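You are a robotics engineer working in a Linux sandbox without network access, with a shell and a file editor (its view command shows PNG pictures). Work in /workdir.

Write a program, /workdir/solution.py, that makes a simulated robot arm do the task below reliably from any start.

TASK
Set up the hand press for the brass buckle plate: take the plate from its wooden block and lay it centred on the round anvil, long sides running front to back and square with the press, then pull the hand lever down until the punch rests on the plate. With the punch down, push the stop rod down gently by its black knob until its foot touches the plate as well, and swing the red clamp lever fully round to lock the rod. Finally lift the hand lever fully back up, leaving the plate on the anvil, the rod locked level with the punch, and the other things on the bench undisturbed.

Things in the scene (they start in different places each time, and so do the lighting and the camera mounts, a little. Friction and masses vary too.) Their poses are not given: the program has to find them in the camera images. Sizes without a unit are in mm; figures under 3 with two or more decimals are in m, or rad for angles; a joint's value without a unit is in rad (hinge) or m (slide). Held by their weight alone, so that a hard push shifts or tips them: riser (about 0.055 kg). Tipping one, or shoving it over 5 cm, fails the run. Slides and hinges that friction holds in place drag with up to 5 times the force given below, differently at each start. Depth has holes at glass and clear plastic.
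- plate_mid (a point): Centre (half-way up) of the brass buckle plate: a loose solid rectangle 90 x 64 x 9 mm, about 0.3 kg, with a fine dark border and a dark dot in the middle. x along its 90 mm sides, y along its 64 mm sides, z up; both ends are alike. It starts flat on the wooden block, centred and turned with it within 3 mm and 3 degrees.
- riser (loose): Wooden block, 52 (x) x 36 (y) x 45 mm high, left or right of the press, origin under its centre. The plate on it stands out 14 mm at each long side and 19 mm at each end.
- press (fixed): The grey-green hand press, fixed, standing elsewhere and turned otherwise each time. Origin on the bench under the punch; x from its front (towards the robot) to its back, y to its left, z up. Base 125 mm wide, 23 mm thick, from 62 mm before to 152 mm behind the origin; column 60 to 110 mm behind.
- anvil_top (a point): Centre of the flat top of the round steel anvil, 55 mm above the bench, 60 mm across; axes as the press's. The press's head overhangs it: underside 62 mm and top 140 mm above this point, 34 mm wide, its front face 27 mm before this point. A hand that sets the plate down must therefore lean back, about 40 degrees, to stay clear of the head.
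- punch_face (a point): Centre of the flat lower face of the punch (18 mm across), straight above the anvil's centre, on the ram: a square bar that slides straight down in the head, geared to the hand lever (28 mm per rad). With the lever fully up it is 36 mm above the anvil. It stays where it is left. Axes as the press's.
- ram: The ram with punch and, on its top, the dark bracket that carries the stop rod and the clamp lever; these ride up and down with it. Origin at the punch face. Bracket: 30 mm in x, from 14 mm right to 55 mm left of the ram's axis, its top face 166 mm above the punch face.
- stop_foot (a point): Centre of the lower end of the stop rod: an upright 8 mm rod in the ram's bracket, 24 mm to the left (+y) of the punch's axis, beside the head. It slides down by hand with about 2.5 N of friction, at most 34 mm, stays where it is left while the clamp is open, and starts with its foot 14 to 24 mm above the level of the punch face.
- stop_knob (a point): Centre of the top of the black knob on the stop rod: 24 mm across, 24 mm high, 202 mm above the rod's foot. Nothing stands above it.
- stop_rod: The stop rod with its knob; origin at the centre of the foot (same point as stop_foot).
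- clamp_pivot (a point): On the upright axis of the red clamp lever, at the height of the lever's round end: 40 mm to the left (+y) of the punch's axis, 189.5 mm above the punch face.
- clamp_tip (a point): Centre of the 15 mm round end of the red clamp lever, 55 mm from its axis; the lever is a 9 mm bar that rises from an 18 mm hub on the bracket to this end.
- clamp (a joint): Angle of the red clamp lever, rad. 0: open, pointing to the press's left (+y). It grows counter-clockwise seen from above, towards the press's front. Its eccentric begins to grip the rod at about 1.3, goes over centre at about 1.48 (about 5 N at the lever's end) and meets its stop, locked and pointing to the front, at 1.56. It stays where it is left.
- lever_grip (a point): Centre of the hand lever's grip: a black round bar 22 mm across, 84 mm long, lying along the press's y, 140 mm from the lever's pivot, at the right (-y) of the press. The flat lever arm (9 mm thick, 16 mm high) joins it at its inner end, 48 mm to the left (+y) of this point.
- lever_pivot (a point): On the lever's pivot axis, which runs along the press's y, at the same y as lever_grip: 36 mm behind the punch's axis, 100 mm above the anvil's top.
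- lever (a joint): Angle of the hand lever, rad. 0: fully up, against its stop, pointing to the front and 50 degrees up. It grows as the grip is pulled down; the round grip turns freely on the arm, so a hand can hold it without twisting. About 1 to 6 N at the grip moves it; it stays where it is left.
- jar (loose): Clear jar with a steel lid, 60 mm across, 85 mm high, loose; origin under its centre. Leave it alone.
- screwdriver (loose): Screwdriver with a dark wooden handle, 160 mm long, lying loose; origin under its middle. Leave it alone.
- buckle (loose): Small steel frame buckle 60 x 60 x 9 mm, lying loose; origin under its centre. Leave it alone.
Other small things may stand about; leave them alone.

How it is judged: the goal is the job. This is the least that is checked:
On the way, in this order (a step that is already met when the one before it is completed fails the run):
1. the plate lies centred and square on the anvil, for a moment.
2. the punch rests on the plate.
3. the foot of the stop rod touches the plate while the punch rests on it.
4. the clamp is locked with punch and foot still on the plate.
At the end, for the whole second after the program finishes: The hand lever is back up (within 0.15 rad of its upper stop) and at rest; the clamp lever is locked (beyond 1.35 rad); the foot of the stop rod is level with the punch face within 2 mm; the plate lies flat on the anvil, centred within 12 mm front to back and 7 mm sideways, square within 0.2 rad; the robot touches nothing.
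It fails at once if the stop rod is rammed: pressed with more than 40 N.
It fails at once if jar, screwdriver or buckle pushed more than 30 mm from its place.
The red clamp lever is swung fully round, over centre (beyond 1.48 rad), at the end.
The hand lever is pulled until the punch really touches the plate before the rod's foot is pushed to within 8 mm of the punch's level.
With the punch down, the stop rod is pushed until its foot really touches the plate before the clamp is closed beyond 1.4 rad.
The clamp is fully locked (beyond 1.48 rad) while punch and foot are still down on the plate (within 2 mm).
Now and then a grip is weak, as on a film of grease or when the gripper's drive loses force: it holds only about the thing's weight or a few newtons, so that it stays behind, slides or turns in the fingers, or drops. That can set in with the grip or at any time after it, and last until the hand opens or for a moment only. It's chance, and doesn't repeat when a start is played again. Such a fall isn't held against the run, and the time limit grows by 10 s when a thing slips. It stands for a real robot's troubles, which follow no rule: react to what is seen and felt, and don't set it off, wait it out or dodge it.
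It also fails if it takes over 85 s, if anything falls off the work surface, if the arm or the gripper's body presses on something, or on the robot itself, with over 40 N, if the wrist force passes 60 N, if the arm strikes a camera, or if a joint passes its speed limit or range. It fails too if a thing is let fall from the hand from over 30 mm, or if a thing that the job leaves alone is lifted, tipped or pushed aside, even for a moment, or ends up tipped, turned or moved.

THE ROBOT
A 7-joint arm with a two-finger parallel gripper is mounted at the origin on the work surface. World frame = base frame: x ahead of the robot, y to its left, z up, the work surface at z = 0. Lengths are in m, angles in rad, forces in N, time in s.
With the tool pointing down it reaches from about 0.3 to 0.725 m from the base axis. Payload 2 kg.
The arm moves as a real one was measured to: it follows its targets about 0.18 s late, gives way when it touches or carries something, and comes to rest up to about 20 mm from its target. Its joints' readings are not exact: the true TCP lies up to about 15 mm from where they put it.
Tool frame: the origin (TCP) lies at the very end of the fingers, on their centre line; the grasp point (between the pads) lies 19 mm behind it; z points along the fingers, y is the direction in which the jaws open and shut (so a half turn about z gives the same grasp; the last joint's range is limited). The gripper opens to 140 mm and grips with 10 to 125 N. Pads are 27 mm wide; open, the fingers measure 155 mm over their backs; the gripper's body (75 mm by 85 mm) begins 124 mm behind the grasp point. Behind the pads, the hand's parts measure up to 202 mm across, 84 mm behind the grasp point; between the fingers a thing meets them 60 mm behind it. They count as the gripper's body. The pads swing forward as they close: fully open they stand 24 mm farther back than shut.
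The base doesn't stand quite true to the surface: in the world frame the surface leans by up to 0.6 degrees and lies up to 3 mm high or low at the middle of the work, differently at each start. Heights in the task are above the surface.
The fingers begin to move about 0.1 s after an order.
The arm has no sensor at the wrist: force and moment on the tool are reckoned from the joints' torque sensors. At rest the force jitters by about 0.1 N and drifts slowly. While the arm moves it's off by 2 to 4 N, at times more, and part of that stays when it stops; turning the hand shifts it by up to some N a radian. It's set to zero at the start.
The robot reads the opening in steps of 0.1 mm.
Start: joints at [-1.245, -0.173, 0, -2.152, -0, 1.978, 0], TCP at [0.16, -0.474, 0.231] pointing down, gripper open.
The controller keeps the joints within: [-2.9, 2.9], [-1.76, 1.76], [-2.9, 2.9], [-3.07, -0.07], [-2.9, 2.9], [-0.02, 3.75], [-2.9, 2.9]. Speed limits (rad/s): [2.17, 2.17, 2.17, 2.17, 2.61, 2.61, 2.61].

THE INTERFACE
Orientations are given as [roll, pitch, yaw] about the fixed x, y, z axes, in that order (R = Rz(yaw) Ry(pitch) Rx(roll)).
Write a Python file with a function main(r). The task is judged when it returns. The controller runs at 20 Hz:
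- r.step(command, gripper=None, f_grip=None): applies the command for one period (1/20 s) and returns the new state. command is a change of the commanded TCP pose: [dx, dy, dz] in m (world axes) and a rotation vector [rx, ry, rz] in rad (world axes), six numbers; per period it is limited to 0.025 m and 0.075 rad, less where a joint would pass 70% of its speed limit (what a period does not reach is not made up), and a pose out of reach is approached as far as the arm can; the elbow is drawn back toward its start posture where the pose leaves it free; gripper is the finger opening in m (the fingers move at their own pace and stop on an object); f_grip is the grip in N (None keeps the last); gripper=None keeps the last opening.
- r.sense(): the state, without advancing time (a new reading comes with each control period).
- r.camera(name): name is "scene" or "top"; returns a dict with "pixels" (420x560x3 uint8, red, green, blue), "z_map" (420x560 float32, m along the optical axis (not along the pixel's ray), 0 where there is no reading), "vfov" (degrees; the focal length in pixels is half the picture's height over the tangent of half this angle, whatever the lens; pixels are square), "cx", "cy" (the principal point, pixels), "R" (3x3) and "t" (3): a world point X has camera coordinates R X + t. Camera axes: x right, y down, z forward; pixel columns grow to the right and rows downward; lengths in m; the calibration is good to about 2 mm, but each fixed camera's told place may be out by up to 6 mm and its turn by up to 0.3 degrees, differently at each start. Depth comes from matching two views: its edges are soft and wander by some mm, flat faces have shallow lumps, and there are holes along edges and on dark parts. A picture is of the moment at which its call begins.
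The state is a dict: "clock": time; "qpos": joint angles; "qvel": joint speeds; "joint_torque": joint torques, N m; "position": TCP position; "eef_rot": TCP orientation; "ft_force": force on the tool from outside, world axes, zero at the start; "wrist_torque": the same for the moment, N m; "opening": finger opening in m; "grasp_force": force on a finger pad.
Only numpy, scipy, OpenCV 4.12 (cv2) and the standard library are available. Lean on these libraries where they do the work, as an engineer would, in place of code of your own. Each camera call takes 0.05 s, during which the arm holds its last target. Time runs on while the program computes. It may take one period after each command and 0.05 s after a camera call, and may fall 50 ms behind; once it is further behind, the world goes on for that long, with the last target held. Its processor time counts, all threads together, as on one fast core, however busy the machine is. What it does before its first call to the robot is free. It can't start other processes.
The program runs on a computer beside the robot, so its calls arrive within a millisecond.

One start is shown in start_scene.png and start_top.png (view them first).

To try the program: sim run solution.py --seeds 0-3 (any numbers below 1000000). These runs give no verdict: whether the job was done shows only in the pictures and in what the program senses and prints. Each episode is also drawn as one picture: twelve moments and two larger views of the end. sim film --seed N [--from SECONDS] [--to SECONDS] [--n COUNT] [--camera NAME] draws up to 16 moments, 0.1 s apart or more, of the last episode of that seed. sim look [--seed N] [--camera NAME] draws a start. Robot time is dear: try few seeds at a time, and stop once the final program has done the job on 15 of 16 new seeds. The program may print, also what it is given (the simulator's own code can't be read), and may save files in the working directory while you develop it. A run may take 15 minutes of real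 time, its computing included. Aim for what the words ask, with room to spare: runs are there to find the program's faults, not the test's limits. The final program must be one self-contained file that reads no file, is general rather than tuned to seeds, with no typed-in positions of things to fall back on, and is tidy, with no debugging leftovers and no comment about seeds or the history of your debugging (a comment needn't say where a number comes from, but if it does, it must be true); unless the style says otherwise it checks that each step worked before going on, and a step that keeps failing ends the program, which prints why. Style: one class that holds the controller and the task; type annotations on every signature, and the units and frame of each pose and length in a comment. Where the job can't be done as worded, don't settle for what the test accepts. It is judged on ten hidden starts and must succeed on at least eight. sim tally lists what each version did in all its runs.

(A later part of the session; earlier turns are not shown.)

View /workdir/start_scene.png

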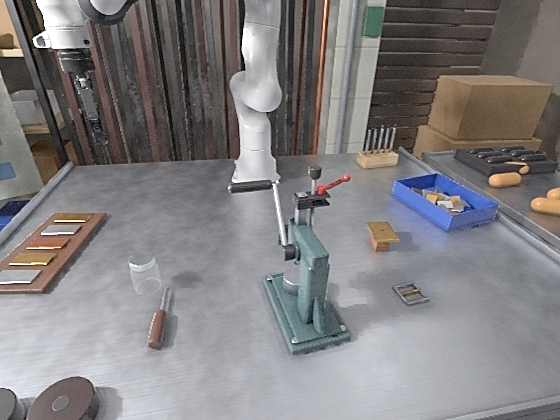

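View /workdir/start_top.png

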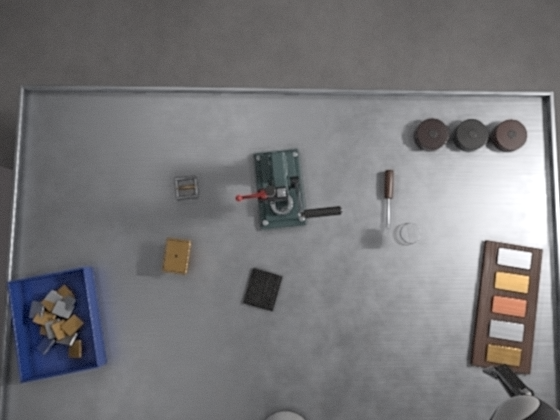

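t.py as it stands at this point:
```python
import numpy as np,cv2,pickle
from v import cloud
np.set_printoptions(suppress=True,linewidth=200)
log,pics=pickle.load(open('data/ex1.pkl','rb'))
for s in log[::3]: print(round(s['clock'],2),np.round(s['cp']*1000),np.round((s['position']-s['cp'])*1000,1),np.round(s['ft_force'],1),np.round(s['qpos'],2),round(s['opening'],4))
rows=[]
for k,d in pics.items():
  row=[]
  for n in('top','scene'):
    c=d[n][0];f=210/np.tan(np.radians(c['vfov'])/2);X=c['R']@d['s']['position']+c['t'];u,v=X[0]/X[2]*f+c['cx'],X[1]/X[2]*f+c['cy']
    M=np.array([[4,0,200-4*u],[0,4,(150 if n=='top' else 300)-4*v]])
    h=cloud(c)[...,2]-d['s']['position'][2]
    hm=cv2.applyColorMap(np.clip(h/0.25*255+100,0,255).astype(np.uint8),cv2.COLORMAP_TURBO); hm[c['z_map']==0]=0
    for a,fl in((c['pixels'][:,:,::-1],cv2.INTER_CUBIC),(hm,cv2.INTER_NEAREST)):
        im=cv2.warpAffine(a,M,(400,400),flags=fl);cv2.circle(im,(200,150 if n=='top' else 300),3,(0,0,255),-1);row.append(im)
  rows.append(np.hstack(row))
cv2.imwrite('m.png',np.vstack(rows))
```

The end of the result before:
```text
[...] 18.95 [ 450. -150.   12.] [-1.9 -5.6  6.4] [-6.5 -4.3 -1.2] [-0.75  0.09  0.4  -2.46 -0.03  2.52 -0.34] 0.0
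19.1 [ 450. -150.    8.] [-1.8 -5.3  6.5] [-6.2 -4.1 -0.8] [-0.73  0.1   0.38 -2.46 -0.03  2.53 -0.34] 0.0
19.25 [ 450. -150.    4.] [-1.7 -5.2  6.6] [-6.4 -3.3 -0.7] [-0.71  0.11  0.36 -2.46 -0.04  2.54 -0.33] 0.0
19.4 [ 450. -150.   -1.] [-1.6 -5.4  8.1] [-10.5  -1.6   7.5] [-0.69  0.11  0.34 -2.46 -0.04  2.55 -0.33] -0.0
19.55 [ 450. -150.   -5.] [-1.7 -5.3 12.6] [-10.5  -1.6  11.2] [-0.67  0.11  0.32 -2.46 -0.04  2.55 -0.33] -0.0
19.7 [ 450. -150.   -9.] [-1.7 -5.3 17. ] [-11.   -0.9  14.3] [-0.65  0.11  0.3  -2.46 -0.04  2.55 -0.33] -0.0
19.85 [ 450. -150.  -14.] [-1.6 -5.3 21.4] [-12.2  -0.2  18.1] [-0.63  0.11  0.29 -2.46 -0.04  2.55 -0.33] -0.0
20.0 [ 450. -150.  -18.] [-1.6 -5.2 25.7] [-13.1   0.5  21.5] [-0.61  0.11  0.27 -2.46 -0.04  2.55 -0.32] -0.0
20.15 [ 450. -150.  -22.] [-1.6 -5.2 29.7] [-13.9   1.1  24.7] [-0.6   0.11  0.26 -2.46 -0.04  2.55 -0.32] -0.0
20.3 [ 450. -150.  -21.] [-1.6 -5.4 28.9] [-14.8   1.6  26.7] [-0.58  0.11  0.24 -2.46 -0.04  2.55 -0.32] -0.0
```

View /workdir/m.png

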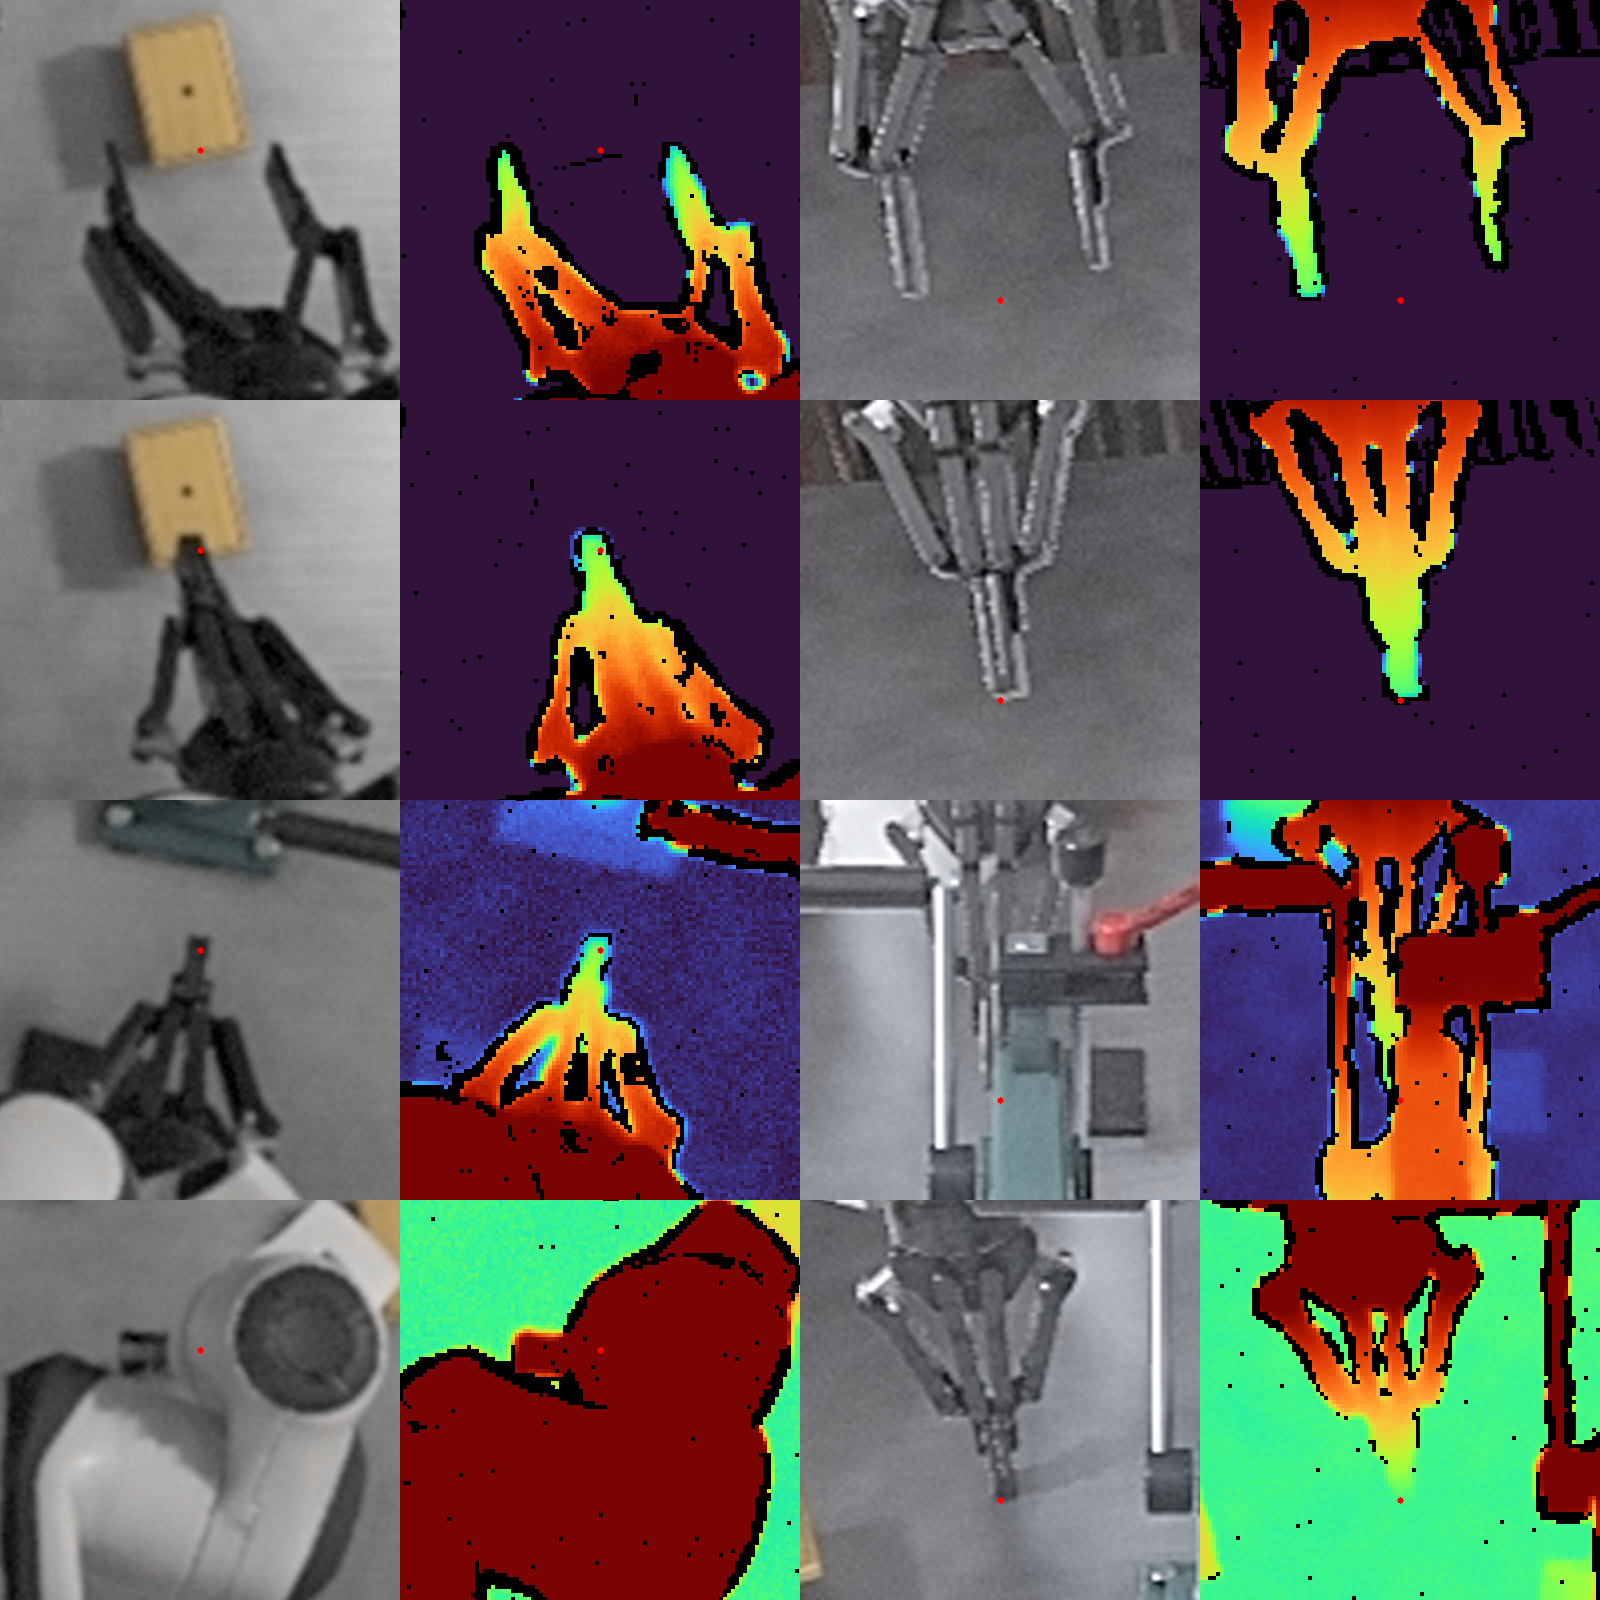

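```bash
cd /workdir; cat > kin.py <<'E'
import numpy as np,pickle
from scipy.spatial.transform import Rotation as Ro
A=[0,0,0,.0825,-.0825,0,.088];Dd=[.333,0,.316,0,.384,0,0];AL=np.array([0,-1,1,1,-1,1,1])*np.pi/2
Q0=np.array([-1.245,-0.173,0,-2.152,0,1.978,0]);LO=np.array([-2.9,-1.76,-2.9,-3.07,-2.9,-.02,-2.9]);HI=np.array([2.9,1.76,2.9,-.07,2.9,3.75,2.9]);VM=np.array([2.17]*4+[2.61]*3)
TL=.107+.245
def fk(q):
    T=np.eye(4);Z=[];O=[]
    for a,d,al,t in zip(A,Dd,AL,q):
        ca,sa,c,s=np.cos(al),np.sin(al),np.cos(t),np.sin(t)
        T=T@np.array([[c,-s,0,a],[s*ca,c*ca,-sa,-d*sa],[s*sa,c*sa,ca,d*ca],[0,0,0,1]]);Z.append(T[:3,2]);O.append(T[:3,3])
    p=T[:3,3]+TL*T[:3,2];Z=np.array(Z);O=np.array(O)
    return p,T[:3,:3],np.vstack([np.cross(Z,p-O).T,Z.T]),O
def ik(q,p,R,k=.05,it=3):
    q1=q.copy()
    for i in range(it):
        pp,RR,J,_=fk(q1);e=np.r_[p-pp,Ro.from_matrix(R@RR.T).as_rotvec()]
        Ji=J.T@np.linalg.inv(J@J.T+1e-4*np.eye(6));dq=Ji@e
        if i==0:
            n=np.linalg.svd(J)[2][-1];dq+=k*n*(n@(Q0-q1))
        q1=np.clip(q1+dq,LO,HI)
    s=np.max(abs(q1-q)/(VM*.7*.05));return q+(q1-q)/max(1,s),s
if __name__=='__main__':
    np.set_printoptions(suppress=True,precision=3,linewidth=200)
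    log,_=pickle.load(open('data/ex1.pkl','rb'))
    for s in log[::90]:
        p,R,J,_=fk(s['qpos']);print(R.T@(s['position']-p),Ro.from_matrix(R.T@Ro.from_euler('xyz',s['eef_rot']).as_matrix()).as_rotvec())
    for k in(.01,.02,.03,.05,.1,.2):
        q=Q0.copy();E=[]
        for i,s in enumerate(log[:-4]):
            q,_=ik(q,s['cp'],Ro.from_rotvec(s['cR']).as_matrix(),k);E.append(q-log[i+3]['qpos'])
        print(k,np.sqrt(np.mean(np.square(E),0)),E[95],E[255])
E
python3 kin.py
```

```text
[-0.    -0.    -0.001] [ 0. -0. -0.]
[ 0.    -0.    -0.001] [0. 0. 0.]
[-0.    -0.    -0.001] [ 0. -0.  0.]
[-0.    -0.    -0.001] [ 0. -0.  0.]
[ 0.    -0.    -0.001] [ 0.  0. -0.]
0.01 [0.554 0.186 0.581 0.026 0.238 0.059 0.178] [-0.116  0.004  0.111  0.013  0.051 -0.02  -0.043] [ 0.019 -0.165  0.051 -0.034 -0.044 -0.111  0.167]
0.02 [0.174 0.17  0.196 0.047 0.135 0.127 0.233] [-0.201  0.007  0.193  0.017  0.077 -0.04  -0.059] [ 0.013 -0.247  0.069 -0.045 -0.051 -0.182  0.217]
0.03 [0.136 0.207 0.167 0.057 0.155 0.157 0.283] [-0.262  0.008  0.252  0.019  0.095 -0.054 -0.069] [ 0.013 -0.253  0.07  -0.046 -0.051 -0.187  0.22 ]
0.05 [0.188 0.239 0.213 0.064 0.18  0.183 0.325] [-0.331  0.008  0.318  0.022  0.114 -0.069 -0.08 ] [ 0.013 -0.253  0.07  -0.046 -0.051 -0.187  0.22 ]
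0.1 [0.259 0.264 0.28  0.07  0.204 0.202 0.357] [-0.376  0.007  0.362  0.023  0.126 -0.08  -0.087] [ 0.013 -0.253  0.07  -0.046 -0.051 -0.187  0.22 ]
0.2 [0.292 0.276 0.311 0.072 0.215 0.213 0.371] [-0.381  0.007  0.367  0.023  0.127 -0.081 -0.088] [ 0.013 -0.253  0.07  -0.046 -0.051 -0.187  0.22 ]
```

```bash
cd /workdir; sed -i 's/TL=.107+.245/TL=.351/' kin.py; cat > t.py <<'E'
from kin import *
np.set_printoptions(suppress=True,precision=3,linewidth=200)
log,_=pickle.load(open('data/ex1.pkl','rb'))
for i in range(6,len(log)-6,8):
    q=log[i]['qpos'];J=fk(q)[2];n=np.linalg.svd(J)[2][-1];n*=np.sign(n[2]+1e-9)
    v=(log[i+2]['qpos']-log[i-2]['qpos'])/4
    print(round(log[i]['clock'],2),n,round(n@v,4),round(n@(Q0-q),3),n*(Q0-q))
E
python3 t.py
```

```text
0.35 [-0.717 -0.     0.68   0.     0.121 -0.    -0.095] -0.0009 0.002 [ 0.003  0.    -0.    -0.    -0.     0.    -0.   ]
0.75 [-0.711 -0.001  0.672  0.002  0.166 -0.008 -0.128] -0.002 0.008 [ 0.038 -0.    -0.006  0.    -0.01   0.001 -0.015]
1.15 [-0.68   0.     0.646  0.01   0.276 -0.039 -0.207] -0.0007 -0.004 [ 0.11   0.    -0.007  0.003 -0.053  0.011 -0.069]
1.55 [-0.63   0.013  0.624  0.026  0.368 -0.087 -0.265] -0.0047 -0.018 [ 0.22   0.003  0.017  0.011 -0.143  0.044 -0.169]
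1.95 [-0.606  0.043  0.615  0.043  0.394 -0.137 -0.275] -0.004 0.037 [ 0.371  0.009  0.084  0.023 -0.26   0.094 -0.284]
2.35 [-0.644  0.066  0.639  0.044  0.315 -0.164 -0.211] -0.0008 0.265 [ 0.541  0.01   0.163  0.023 -0.299  0.128 -0.301]
2.75 [-0.668  0.064  0.655  0.037  0.258 -0.159 -0.166] 0.0007 0.399 [ 0.595  0.007  0.183  0.019 -0.27   0.125 -0.259]
3.15 [-0.669  0.064  0.655  0.036  0.256 -0.159 -0.164] 0.0002 0.403 [ 0.596  0.007  0.183  0.018 -0.269  0.125 -0.257]
3.85 [-0.669  0.064  0.655  0.036  0.254 -0.16  -0.163] 0.0003 0.405 [ 0.596  0.007  0.182  0.018 -0.269  0.125 -0.256]
4.25 [-0.67   0.063  0.656  0.036  0.253 -0.16  -0.162] 0.0017 0.403 [ 0.595  0.007  0.179  0.018 -0.268  0.126 -0.254]
4.65 [-0.671  0.061  0.656  0.036  0.251 -0.16  -0.16 ] 0.0016 0.394 [ 0.589  0.007  0.173  0.018 -0.267  0.125 -0.252]
5.05 [-0.672  0.059  0.657  0.035  0.249 -0.159 -0.159] 0.0014 0.387 [ 0.584  0.006  0.168  0.018 -0.265  0.125 -0.25 ]
5.75 [-0.673  0.057  0.658  0.035  0.247 -0.159 -0.157] 0.0016 0.378 [ 0.579  0.006  0.162  0.018 -0.264  0.125 -0.247]
6.15 [-0.677  0.05   0.66   0.034  0.235 -0.161 -0.147] 0.0067 0.382 [ 0.583  0.005  0.142  0.017 -0.262  0.129 -0.232]
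6.55 [-0.687  0.031  0.668  0.027  0.194 -0.174 -0.11 ] -0.0007 0.494 [ 0.664  0.003  0.08   0.016 -0.259  0.166 -0.177]
6.95 [-0.653 -0.029  0.657 -0.066 -0.179 -0.164  0.278] -0.0034 1.689 [ 0.71  -0.003 -0.033 -0.039  0.342  0.186  0.526]
7.35 [-0.344 -0.086  0.469 -0.092 -0.47  -0.08   0.647] 0.0099 2.711 [ 0.248 -0.007 -0.268 -0.047  1.198  0.093  1.494]
7.75 [-0.173 -0.116  0.328 -0.081 -0.539 -0.065  0.74 ] 0.0272 2.919 [ 0.064 -0.01  -0.338 -0.038  1.455  0.076  1.71 ]
8.15 [-0.123 -0.136  0.271 -0.102 -0.553 -0.087  0.755] 0.0328 2.803 [ 0.04  -0.016 -0.305 -0.048  1.428  0.101  1.602]
8.55 [-0.09  -0.163  0.226 -0.126 -0.557 -0.119  0.758] 0.0336 2.617 [ 0.027 -0.024 -0.269 -0.062  1.354  0.139  1.453]
9.25 [-0.094 -0.237  0.212 -0.143 -0.528 -0.185  0.746] 0.0275 2.325 [ 0.026 -0.05  -0.267 -0.076  1.208  0.209  1.274]
9.65 [-0.111 -0.353  0.21  -0.149 -0.459 -0.289  0.709] 0.0278 1.95 [ 0.028 -0.1   -0.276 -0.084  0.995  0.308  1.08 ]
10.05 [-0.109 -0.452  0.199 -0.144 -0.38  -0.377  0.661] 0.0182 1.606 [ 0.026 -0.167 -0.269 -0.086  0.799  0.379  0.924]
10.45 [-0.104 -0.514  0.189 -0.137 -0.318 -0.433  0.618] 0.0113 1.349 [ 0.023 -0.222 -0.261 -0.084  0.657  0.415  0.82 ]
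10.85 [-0.098 -0.55   0.182 -0.132 -0.276 -0.465  0.588] 0.0074 1.177 [ 0.022 -0.261 -0.253 -0.082  0.566  0.43   0.755]
11.25 [-0.091 -0.57   0.174 -0.128 -0.25  -0.484  0.568] 0.0053 1.069 [ 0.02  -0.287 -0.244 -0.08   0.511  0.438  0.711]
11.65 [-0.09  -0.584  0.173 -0.125 -0.23  -0.497  0.553] 0.0036 0.98 [ 0.02  -0.307 -0.244 -0.079  0.467  0.441  0.682]
12.05 [-0.089 -0.593  0.173 -0.123 -0.216 -0.506  0.542] 0.0026 0.919 [ 0.019 -0.321 -0.243 -0.078  0.439  0.442  0.662]
12.45 [-0.089 -0.598  0.174 -0.121 -0.206 -0.511  0.534] 0.0018 0.873 [ 0.019 -0.331 -0.246 -0.078  0.418  0.442  0.648]
12.85 [-0.088 -0.602  0.174 -0.12  -0.2   -0.515  0.529] 0.0014 0.843 [ 0.019 -0.338 -0.246 -0.078  0.405  0.441  0.639]
13.25 [-0.088 -0.605  0.175 -0.119 -0.195 -0.518  0.525] 0.0009 0.818 [ 0.019 -0.343 -0.247 -0.078  0.394  0.441  0.632]
13.65 [-0.088 -0.605  0.178 -0.119 -0.193 -0.518  0.524] 0.0009 0.804 [ 0.02  -0.346 -0.251 -0.078  0.391  0.441  0.628]
14.05 [-0.091 -0.614  0.177 -0.116 -0.179 -0.529  0.508] 0.0069 0.751 [ 0.02  -0.353 -0.249 -0.077  0.359  0.449  0.602]
14.45 [-0.259 -0.659  0.255 -0.039  0.127 -0.626  0.155] -0.0088 -0.213 [ 0.058 -0.362 -0.331 -0.026 -0.216  0.501  0.163]
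14.85 [-0.391 -0.475  0.363  0.06   0.454 -0.464 -0.252] -0.0185 -1.038 [ 0.05  -0.228 -0.415  0.038 -0.554  0.298 -0.227]
15.25 [-0.424 -0.391  0.406  0.065  0.53  -0.297 -0.36 ] -0.0245 -1.14 [-0.026 -0.14  -0.449  0.032 -0.418  0.143 -0.28 ]
15.65 [-0.509 -0.333  0.495  0.039  0.487 -0.148 -0.353] -0.0242 -1.082 [-0.1   -0.057 -0.554  0.013 -0.212  0.056 -0.227]
16.05 [-0.618 -0.23   0.609  0.017  0.351 -0.064 -0.258] -0.0224 -0.995 [-0.118 -0.007 -0.663  0.005 -0.092  0.023 -0.142]
16.45 [-0.663 -0.155  0.658  0.01   0.257 -0.036 -0.189] -0.0232 -0.812 [-0.044  0.001 -0.636  0.003 -0.053  0.013 -0.096]
16.85 [-0.693 -0.079  0.693  0.003  0.148 -0.011 -0.109] -0.0222 -0.623 [ 0.028  0.006 -0.598  0.001 -0.017  0.004 -0.048]
17.25 [-0.707  0.02   0.705  0.    -0.046 -0.     0.033] -0.0192 -0.418 [ 0.104 -0.004 -0.53   0.    -0.001  0.     0.012]
17.65 [-0.704  0.038  0.697  0.001 -0.103 -0.002  0.075] -0.0164 -0.261 [ 0.176 -0.009 -0.451  0.    -0.004  0.001  0.025]
18.05 [-0.705  0.032  0.698  0.001 -0.098 -0.002  0.071] -0.0143 -0.138 [ 0.239 -0.008 -0.391  0.    -0.003  0.001  0.024]
18.45 [-0.706  0.026  0.699  0.001 -0.094 -0.002  0.068] -0.0126 -0.031 [ 0.293 -0.006 -0.338  0.    -0.003  0.001  0.023]
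18.85 [-0.705  0.026  0.696  0.001 -0.108 -0.002  0.078] -0.0109 0.067 [ 0.34  -0.007 -0.29   0.    -0.004  0.001  0.026]
19.25 [-0.702  0.028  0.69   0.001 -0.141 -0.003  0.102] -0.0092 0.155 [ 0.379 -0.008 -0.247  0.    -0.005  0.002  0.034]
19.65 [-0.702  0.026  0.688  0.001 -0.148 -0.003  0.106] -0.0082 0.226 [ 0.415 -0.007 -0.213  0.    -0.006  0.002  0.035]
```

```bash
cd /workdir; cat > t.py <<'E'
from kin import *
import kin
from scipy.optimize import least_squares
np.set_printoptions(suppress=True,precision=4,linewidth=200)
log,_=pickle.load(open('data/ex1.pkl','rb'))
def sim(w):
    q=Q0.copy();E=[]
    for i,s in enumerate(log[:-45]):
        p,R=s['cp'],Ro.from_rotvec(s['cR']).as_matrix()
        for it in range(2):
            pp,RR,J,_=fk(q);e=np.r_[p-pp,Ro.from_matrix(R@RR.T).as_rotvec()]
            dq=np.linalg.pinv(J)@e
            if it==0: n=np.linalg.svd(J)[2][-1];dq+=n*(n@(w*(Q0-q)))
            q=q+dq
        E.append(q-log[i+4]['qpos'])
    return np.array(E).ravel()
f=least_squares(sim,[0.005,.03,.036,.03,.02,.02,.01],max_nfev=15);print(f.x,np.std(f.fun))
E
python3 t.py
```

```text
[-0.0267  0.1017  0.0358  0.1883  0.0321  0.105  -0.004 ] 0.024783451634399295
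```

```bash
cd /workdir; cat > t.py <<'E'
from kin import *
import itertools,sys
np.set_printoptions(suppress=True,precision=2,linewidth=200)
H=lambda yaw,lean:Ro.from_euler('z',yaw)*Ro.from_euler('y',-lean)*Ro.from_euler('x',np.pi)
def sim(W,w):
    q=Q0.copy();p0=np.array([.16,-.474,.231]);R0=H(-1.245,0);out=[];mg=9;sp=0
    for p1,R1,T in W:
        n=int(T*20);rv=(R1*R0.inv()).as_rotvec();smax=0
        for i in range(1,n+1):
            u=i/n;u=u*u*(3-2*u);p=p0+(p1-p0)*u;R=(Ro.from_rotvec(rv*u)*R0).as_matrix();qq=q.copy()
            for it in range(2):
                pp,RR,J,_=fk(q);e=np.r_[p-pp,Ro.from_matrix(R@RR.T).as_rotvec()]
                dq=np.linalg.pinv(J)@e
                if it==0: nn=np.linalg.svd(J)[2][-1];dq+=nn*(nn@(w*(Q0-q)))
                q=q+dq
            mg=min(mg,np.min(q-LO),np.min(HI-q));smax=max(smax,np.max(abs(q-qq)/VM/.035))
        p0,R0=p1,R1;out.append((q.copy(),smax))
    return out,mg
Rz=lambda a:Ro.from_euler('z',a)
w=np.array([-0.0267,0.1017,0.0358,0.1883,0.0321,0.105,-0.004]) if len(sys.argv)<2 else np.array([0,.036,.036,.036,.036,.036,0])
for (px,py,pa),(X,Y,A_) in itertools.product([(.5,-.3,.25),(.5,-.3,-.25),(.5,.3,.25),(.5,.3,-.25)],[(.59,-.04,-.22),(.59,.06,.22),(.59,.06,-.2),(.59,-.04,.2),(.62,0,0)]):
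    P=lambda v:np.array([px,py,0])+Rz(pa).apply(v);S=lambda v:np.array([X,Y,0])+Rz(A_).apply(v)
    W=[(np.array([.42,0,.25]),H(0,0),2)] if py>0 else []
    W+=[(P([-.01,0,.11]),H(pa,.7),2.5),(P([-.01,0,.04]),H(pa,.7),3),(P([-.01,0,.08]),H(pa,.7),1),(S([-.115,0,.07]),H(A_,.7),3),(S([-.115,0,.07]),H(A_,.7),1.5),(S([-.012,0,.055]),H(A_,.7),2),(S([-.012,0,.055]),H(A_,.7),2),(S([-.11,0,.1]),H(A_,.7),1.5)]
    o,mg=sim(W,w);o=o[-8:]
    print(py,pa,Y,A_,'mg %.2f'%mg,'pick',o[1][0],'pre',o[4][0],'anv',o[6][0],np.array([a[1] for a in o])[[0,3,4,5,7]])
E
python3 t.py; echo; python3 t.py 1
```

```text
-0.3 0.25 -0.04 -0.22 mg -0.91 pick [-0.28  0.2  -0.5  -2.41  1.45  2.47 -2.25] pre [-0.43 -0.2   0.38 -2.72  3.71  3.05 -3.53] anv [ 0.9   0.22 -0.91 -2.35  3.3   3.12 -3.01] [0.78 0.91 0.01 0.28 0.94]
-0.3 0.25 0.06 0.22 mg 0.14 pick [-0.28  0.2  -0.5  -2.41  1.45  2.47 -2.25] pre [ 0.29 -0.18 -0.19 -2.71  2.65  3.04 -2.76] anv [ 1.57  0.44 -1.35 -2.53  2.19  2.75 -1.93] [0.78 0.48 0.02 0.32 0.6 ]
-0.3 0.25 0.06 -0.2 mg -1.41 pick [-0.28  0.2  -0.5  -2.41  1.45  2.47 -2.25] pre [ 0.24 -0.2  -0.06 -2.79  4.31  2.86 -4.  ] anv [ 1.33  0.39 -1.14 -2.3   3.47  3.19 -2.92] [0.78 1.1  0.28 0.29 0.57]
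-0.3 0.25 -0.04 0.2 mg 0.21 pick [-0.28  0.2  -0.5  -2.41  1.45  2.47 -2.25] pre [ 0.33 -0.22 -0.46 -2.76  2.13  2.98 -2.45] anv [ 1.29  0.33 -1.33 -2.53  2.06  2.7  -2.06] [0.78 0.28 0.02 0.22 0.86]
-0.3 0.25 0 0 mg -0.32 pick [-0.28  0.2  -0.5  -2.41  1.45  2.47 -2.25] pre [ 0.18 -0.1  -0.2  -2.6   3.2   3.08 -3.22] anv [ 1.43  0.59 -1.27 -2.44  2.19  2.79 -1.69] [0.78 0.65 0.03 0.41 0.5 ]
-0.3 -0.25 -0.04 -0.22 mg -0.96 pick [ 0.38  0.18 -0.91 -2.51  2.13  2.81 -2.27] pre [-0.02 -0.2  -0.07 -2.75  3.86  3.   -3.76] anv [ 1.25  0.38 -1.12 -2.38  2.66  3.08 -2.16] [1.27 0.6  0.03 0.31 0.6 ]
-0.3 -0.25 0.06 0.22 mg 0.07 pick [ 0.38  0.18 -0.91 -2.51  2.13  2.81 -2.27] pre [ 0.38 -0.18 -0.28 -2.7   2.68  3.05 -2.81] anv [ 1.58  0.46 -1.36 -2.53  2.19  2.74 -1.91] [1.27 0.33 0.02 0.32 0.59]
-0.3 -0.25 0.06 -0.2 mg -1.44 pick [ 0.38  0.18 -0.91 -2.51  2.13  2.81 -2.27] pre [ 0.87 -0.27 -0.69 -2.81  4.34  2.73 -4.11] anv [ 1.55  0.56 -1.13 -2.37  2.41  3.13 -1.58] [1.27 0.76 0.28 1.34 0.45]
-0.3 -0.25 -0.04 0.2 mg 0.21 pick [ 0.38  0.18 -0.91 -2.51  2.13  2.81 -2.27] pre [ 0.43 -0.23 -0.57 -2.75  2.16  3.   -2.49] anv [ 1.31  0.35 -1.35 -2.54  2.06  2.68 -2.05] [1.27 0.2  0.04 0.22 0.8 ]
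-0.3 -0.25 0 0 mg -0.38 pick [ 0.38  0.18 -0.91 -2.51  2.13  2.81 -2.27] pre [ 0.3  -0.1  -0.34 -2.6   3.24  3.07 -3.28] anv [ 1.44  0.6  -1.27 -2.45  2.19  2.78 -1.68] [1.27 0.37 0.   0.44 0.5 ]
0.3 0.25 -0.04 -0.22 mg -0.02 pick [-1.25 -0.57  1.87 -2.75 -0.39  3.6   1.01] pre [-1.12 -0.26  1.28 -3.09  0.07  3.66  0.39] anv [-2.01 -0.42  1.93 -2.76 -0.39  3.65  0.73] [1.84 0.14 0.07 0.57 0.85]
0.3 0.25 0.06 0.22 mg -0.02 pick [-1.25 -0.57  1.87 -2.75 -0.39  3.6   1.01] pre [-0.28 -0.05  0.09 -3.06 -0.49  3.73  0.1 ] anv [ 0.33  0.21 -0.42 -2.74 -0.52  3.68  0.28] [1.84 0.48 0.24 0.23 0.33]
0.3 0.25 0.06 -0.2 mg 0.04 pick [-1.25 -0.57  1.87 -2.75 -0.39  3.6   1.01] pre [-0.94 -0.51  1.38 -3.03 -0.14  3.49  0.9 ] anv [-1.64 -0.51  1.83 -2.73 -0.35  3.53  0.96] [1.84 0.1  0.01 0.36 0.64]
0.3 0.25 -0.04 0.2 mg 0.01 pick [-1.25 -0.57  1.87 -2.75 -0.39  3.6   1.01] pre [-0.76  0.03  0.14 -2.93 -1.01  3.73  0.23] anv [-0.48  0.23  0.09 -2.68 -0.79  3.65  0.24] [1.84 0.61 0.11 0.13 0.28]
0.3 0.25 0 0 mg 0.04 pick [-1.25 -0.57  1.87 -2.75 -0.39  3.6   1.01] pre [-0.69 -0.02  0.68 -3.02 -0.03  3.7   0.03] anv [ 0.33  0.24 -0.38 -2.69 -0.2   3.63  0.2 ] [1.84 0.24 0.27 0.27 0.44]
0.3 -0.25 -0.04 -0.22 mg 0.18 pick [ 1.69  0.29 -0.95 -2.44 -1.18  2.75  2.14] pre [ 1.   -0.57 -1.21 -2.88 -2.13  2.61  1.88] anv [ 1.56 -0.54 -1.73 -2.56 -2.14  2.64  1.86] [0.91 0.76 0.03 0.3  0.47]
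0.3 -0.25 0.06 0.22 mg 0.23 pick [ 1.69  0.29 -0.95 -2.44 -1.18  2.75  2.14] pre [ 1.11 -0.71 -1.5  -2.81 -2.27  2.85  1.42] anv [ 1.61 -0.74 -1.79 -2.52 -2.2   2.78  1.43] [0.91 0.8  0.05 0.25 0.43]
0.3 -0.25 0.06 -0.2 mg 0.21 pick [ 1.69  0.29 -0.95 -2.44 -1.18  2.75  2.14] pre [ 1.34 -0.54 -1.18 -2.85 -1.95  2.44  2.01] anv [ 1.84 -0.44 -1.74 -2.55 -2.02  2.58  2.  ] [0.91 0.69 0.03 0.3  0.53]
0.3 -0.25 -0.04 0.2 mg 0.22 pick [ 1.69  0.29 -0.95 -2.44 -1.18  2.75  2.14] pre [ 0.92 -0.81 -1.66 -2.78 -2.09  2.93  0.93] anv [ 1.39 -0.87 -1.83 -2.5  -2.09  2.84  1.07] [0.91 0.87 0.16 0.23 0.38]
0.3 -0.25 0 0 mg 0.27 pick [ 1.69  0.29 -0.95 -2.44 -1.18  2.75  2.14] pre [ 1.15 -0.63 -1.45 -2.77 -2.23  2.74  1.66] anv [ 1.66 -0.67 -1.83 -2.46 -2.17  2.72  1.61] [0.91 0.78 0.02 0.25 0.44]

-0.3 0.25 -0.04 -0.22 mg -0.13 pick [-0.77  0.18  0.   -2.42  1.38  2.55 -2.23] pre [-1.07 -0.62  1.5  -2.77  2.35  2.95 -1.51] anv [-1.49 -1.01  1.74 -2.56  2.14  2.6  -1.16] [0.78 0.7  0.37 0.23 0.34]
-0.3 0.25 0.06 0.22 mg 0.04 pick [-0.77  0.18  0.   -2.42  1.38  2.55 -2.23] pre [-0.5  -0.25  0.7  -2.78  2.36  2.93 -2.3 ] anv [ 0.34  0.12 -0.18 -2.41  2.55  3.04 -2.59] [0.78 0.34 0.06 0.41 0.24]
-0.3 0.25 0.06 -0.2 mg -0.19 pick [-0.77  0.18  0.   -2.42  1.38  2.55 -2.23] pre [-0.92 -0.74  1.69 -2.74  2.08  3.02 -0.92] anv [-1.28 -1.1   1.79 -2.53  2.02  2.67 -0.82] [0.78 0.94 0.45 0.25 0.32]
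-0.3 0.25 -0.04 0.2 mg 0.26 pick [-0.77  0.18  0.   -2.42  1.38  2.55 -2.23] pre [-0.42 -0.22  0.3  -2.8   2.04  2.85 -2.27] anv [-0.03  0.09 -0.02 -2.47  2.16  2.95 -2.36] [0.78 0.22 0.   0.17 0.26]
-0.3 0.25 0 0 mg 0.01 pick [-0.77  0.18  0.   -2.42  1.38  2.55 -2.23] pre [-0.93 -0.19  1.07 -2.64  2.7   3.04 -2.49] anv [-1.57 -0.91  1.75 -2.5   2.15  2.53 -1.43] [0.78 0.51 0.15 0.68 0.33]
-0.3 -0.25 -0.04 -0.22 mg -0.33 pick [-0.34  0.12 -0.19 -2.48  2.18  2.9  -2.4 ] pre [-1.07 -0.54  1.46 -2.74  2.46  3.01 -1.69] anv [-1.49 -1.01  1.75 -2.56  2.14  2.6  -1.16] [1.29 0.51 0.37 0.29 0.34]
-0.3 -0.25 0.06 0.22 mg 0.05 pick [-0.34  0.12 -0.19 -2.48  2.18  2.9  -2.4 ] pre [-0.47 -0.25  0.66 -2.78  2.37  2.94 -2.32] anv [ 0.34  0.12 -0.19 -2.41  2.55  3.04 -2.58] [1.29 0.22 0.07 0.38 0.24]
-0.3 -0.25 0.06 -0.2 mg -0.50 pick [-0.34  0.12 -0.19 -2.48  2.18  2.9  -2.4 ] pre [-0.96 -0.65  1.69 -2.7   2.2   3.1  -1.11] anv [-1.28 -1.1   1.79 -2.53  2.02  2.67 -0.82] [1.29 0.72 0.47 0.34 0.32]
-0.3 -0.25 -0.04 0.2 mg 0.26 pick [-0.34  0.12 -0.19 -2.48  2.18  2.9  -2.4 ] pre [-0.37 -0.21  0.25 -2.8   2.04  2.86 -2.28] anv [-0.02  0.09 -0.03 -2.47  2.16  2.95 -2.35] [1.29 0.11 0.03 0.17 0.26]
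-0.3 -0.25 0 0 mg -0.04 pick [-0.34  0.12 -0.19 -2.48  2.18  2.9  -2.4 ] pre [-0.83 -0.16  0.94 -2.62  2.79  3.05 -2.63] anv [-1.57 -0.91  1.75 -2.5   2.15  2.54 -1.43] [1.29 0.28 0.14 1.74 0.33]
0.3 0.25 -0.04 -0.22 mg -0.02 pick [-1.26 -0.55  1.89 -2.75 -0.33  3.6   0.95] pre [-1.14 -0.28  1.29 -3.09  0.02  3.66  0.43] anv [-1.98 -0.46  1.88 -2.75 -0.49  3.66  0.84] [1.06 0.15 0.06 0.54 0.77]
0.3 0.25 0.06 0.22 mg 0.01 pick [-1.26 -0.55  1.89 -2.75 -0.33  3.6   0.95] pre [-0.57 -0.05  0.37 -3.06 -0.51  3.74  0.12] anv [-0.23  0.19  0.2  -2.77 -0.28  3.65  0.03] [1.06 0.44 0.18 0.15 0.27]
0.3 0.25 0.06 -0.2 mg 0.04 pick [-1.26 -0.55  1.89 -2.75 -0.33  3.6   0.95] pre [-0.95 -0.52  1.38 -3.03 -0.15  3.49  0.91] anv [-1.64 -0.52  1.82 -2.73 -0.39  3.54  0.99] [1.06 0.1  0.01 0.35 0.64]
0.3 0.25 -0.04 0.2 mg 0.01 pick [-1.26 -0.55  1.89 -2.75 -0.33  3.6   0.95] pre [-0.91  0.03  0.28 -2.94 -1.01  3.73  0.23] anv [-0.74  0.23  0.37 -2.7  -0.68  3.62  0.11] [1.06 0.57 0.09 0.13 0.35]
0.3 0.25 0 0 mg 0.04 pick [-1.26 -0.55  1.89 -2.75 -0.33  3.6   0.95] pre [-0.77 -0.03  0.76 -3.02 -0.04  3.7   0.04] anv [-0.11  0.22  0.12 -2.7   0.06  3.62 -0.06] [1.06 0.25 0.27 0.2  0.25]
0.3 -0.25 -0.04 -0.22 mg -0.02 pick [-1.04 -0.65  1.86 -2.54 -0.29  3.02  1.52] pre [-1.19 -0.33  1.3  -3.09 -0.1   3.66  0.52] anv [-1.98 -0.46  1.88 -2.75 -0.49  3.66  0.84] [0.79 0.27 0.12 0.49 0.77]
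0.3 -0.25 0.06 0.22 mg -0.03 pick [-1.04 -0.65  1.86 -2.54 -0.29  3.02  1.52] pre [-0.73 -0.05  0.53 -3.06 -0.53  3.74  0.14] anv [-0.26  0.19  0.23 -2.77 -0.27  3.65  0.01] [0.79 0.49 0.26 0.15 0.28]
0.3 -0.25 0.06 -0.2 mg 0.04 pick [-1.04 -0.65  1.86 -2.54 -0.29  3.02  1.52] pre [-0.96 -0.54  1.36 -3.03 -0.24  3.49  0.98] anv [-1.64 -0.53  1.82 -2.73 -0.39  3.54  0.99] [0.79 0.16 0.08 0.35 0.64]
0.3 -0.25 -0.04 0.2 mg -0.04 pick [-1.04 -0.65  1.86 -2.54 -0.29  3.02  1.52] pre [-1.07  0.03  0.45 -2.94 -1.    3.72  0.22] anv [-0.77  0.24  0.41 -2.71 -0.66  3.61  0.09] [0.79 0.64 0.15 0.14 0.36]
0.3 -0.25 0 0 mg 0.01 pick [-1.04 -0.65  1.86 -2.54 -0.29  3.02  1.52] pre [-1.14 -0.04  1.11 -3.02 -0.08  3.7   0.08] anv [-0.15  0.22  0.17 -2.7   0.09  3.62 -0.09] [0.79 0.38 0.27 0.32 0.25]
```

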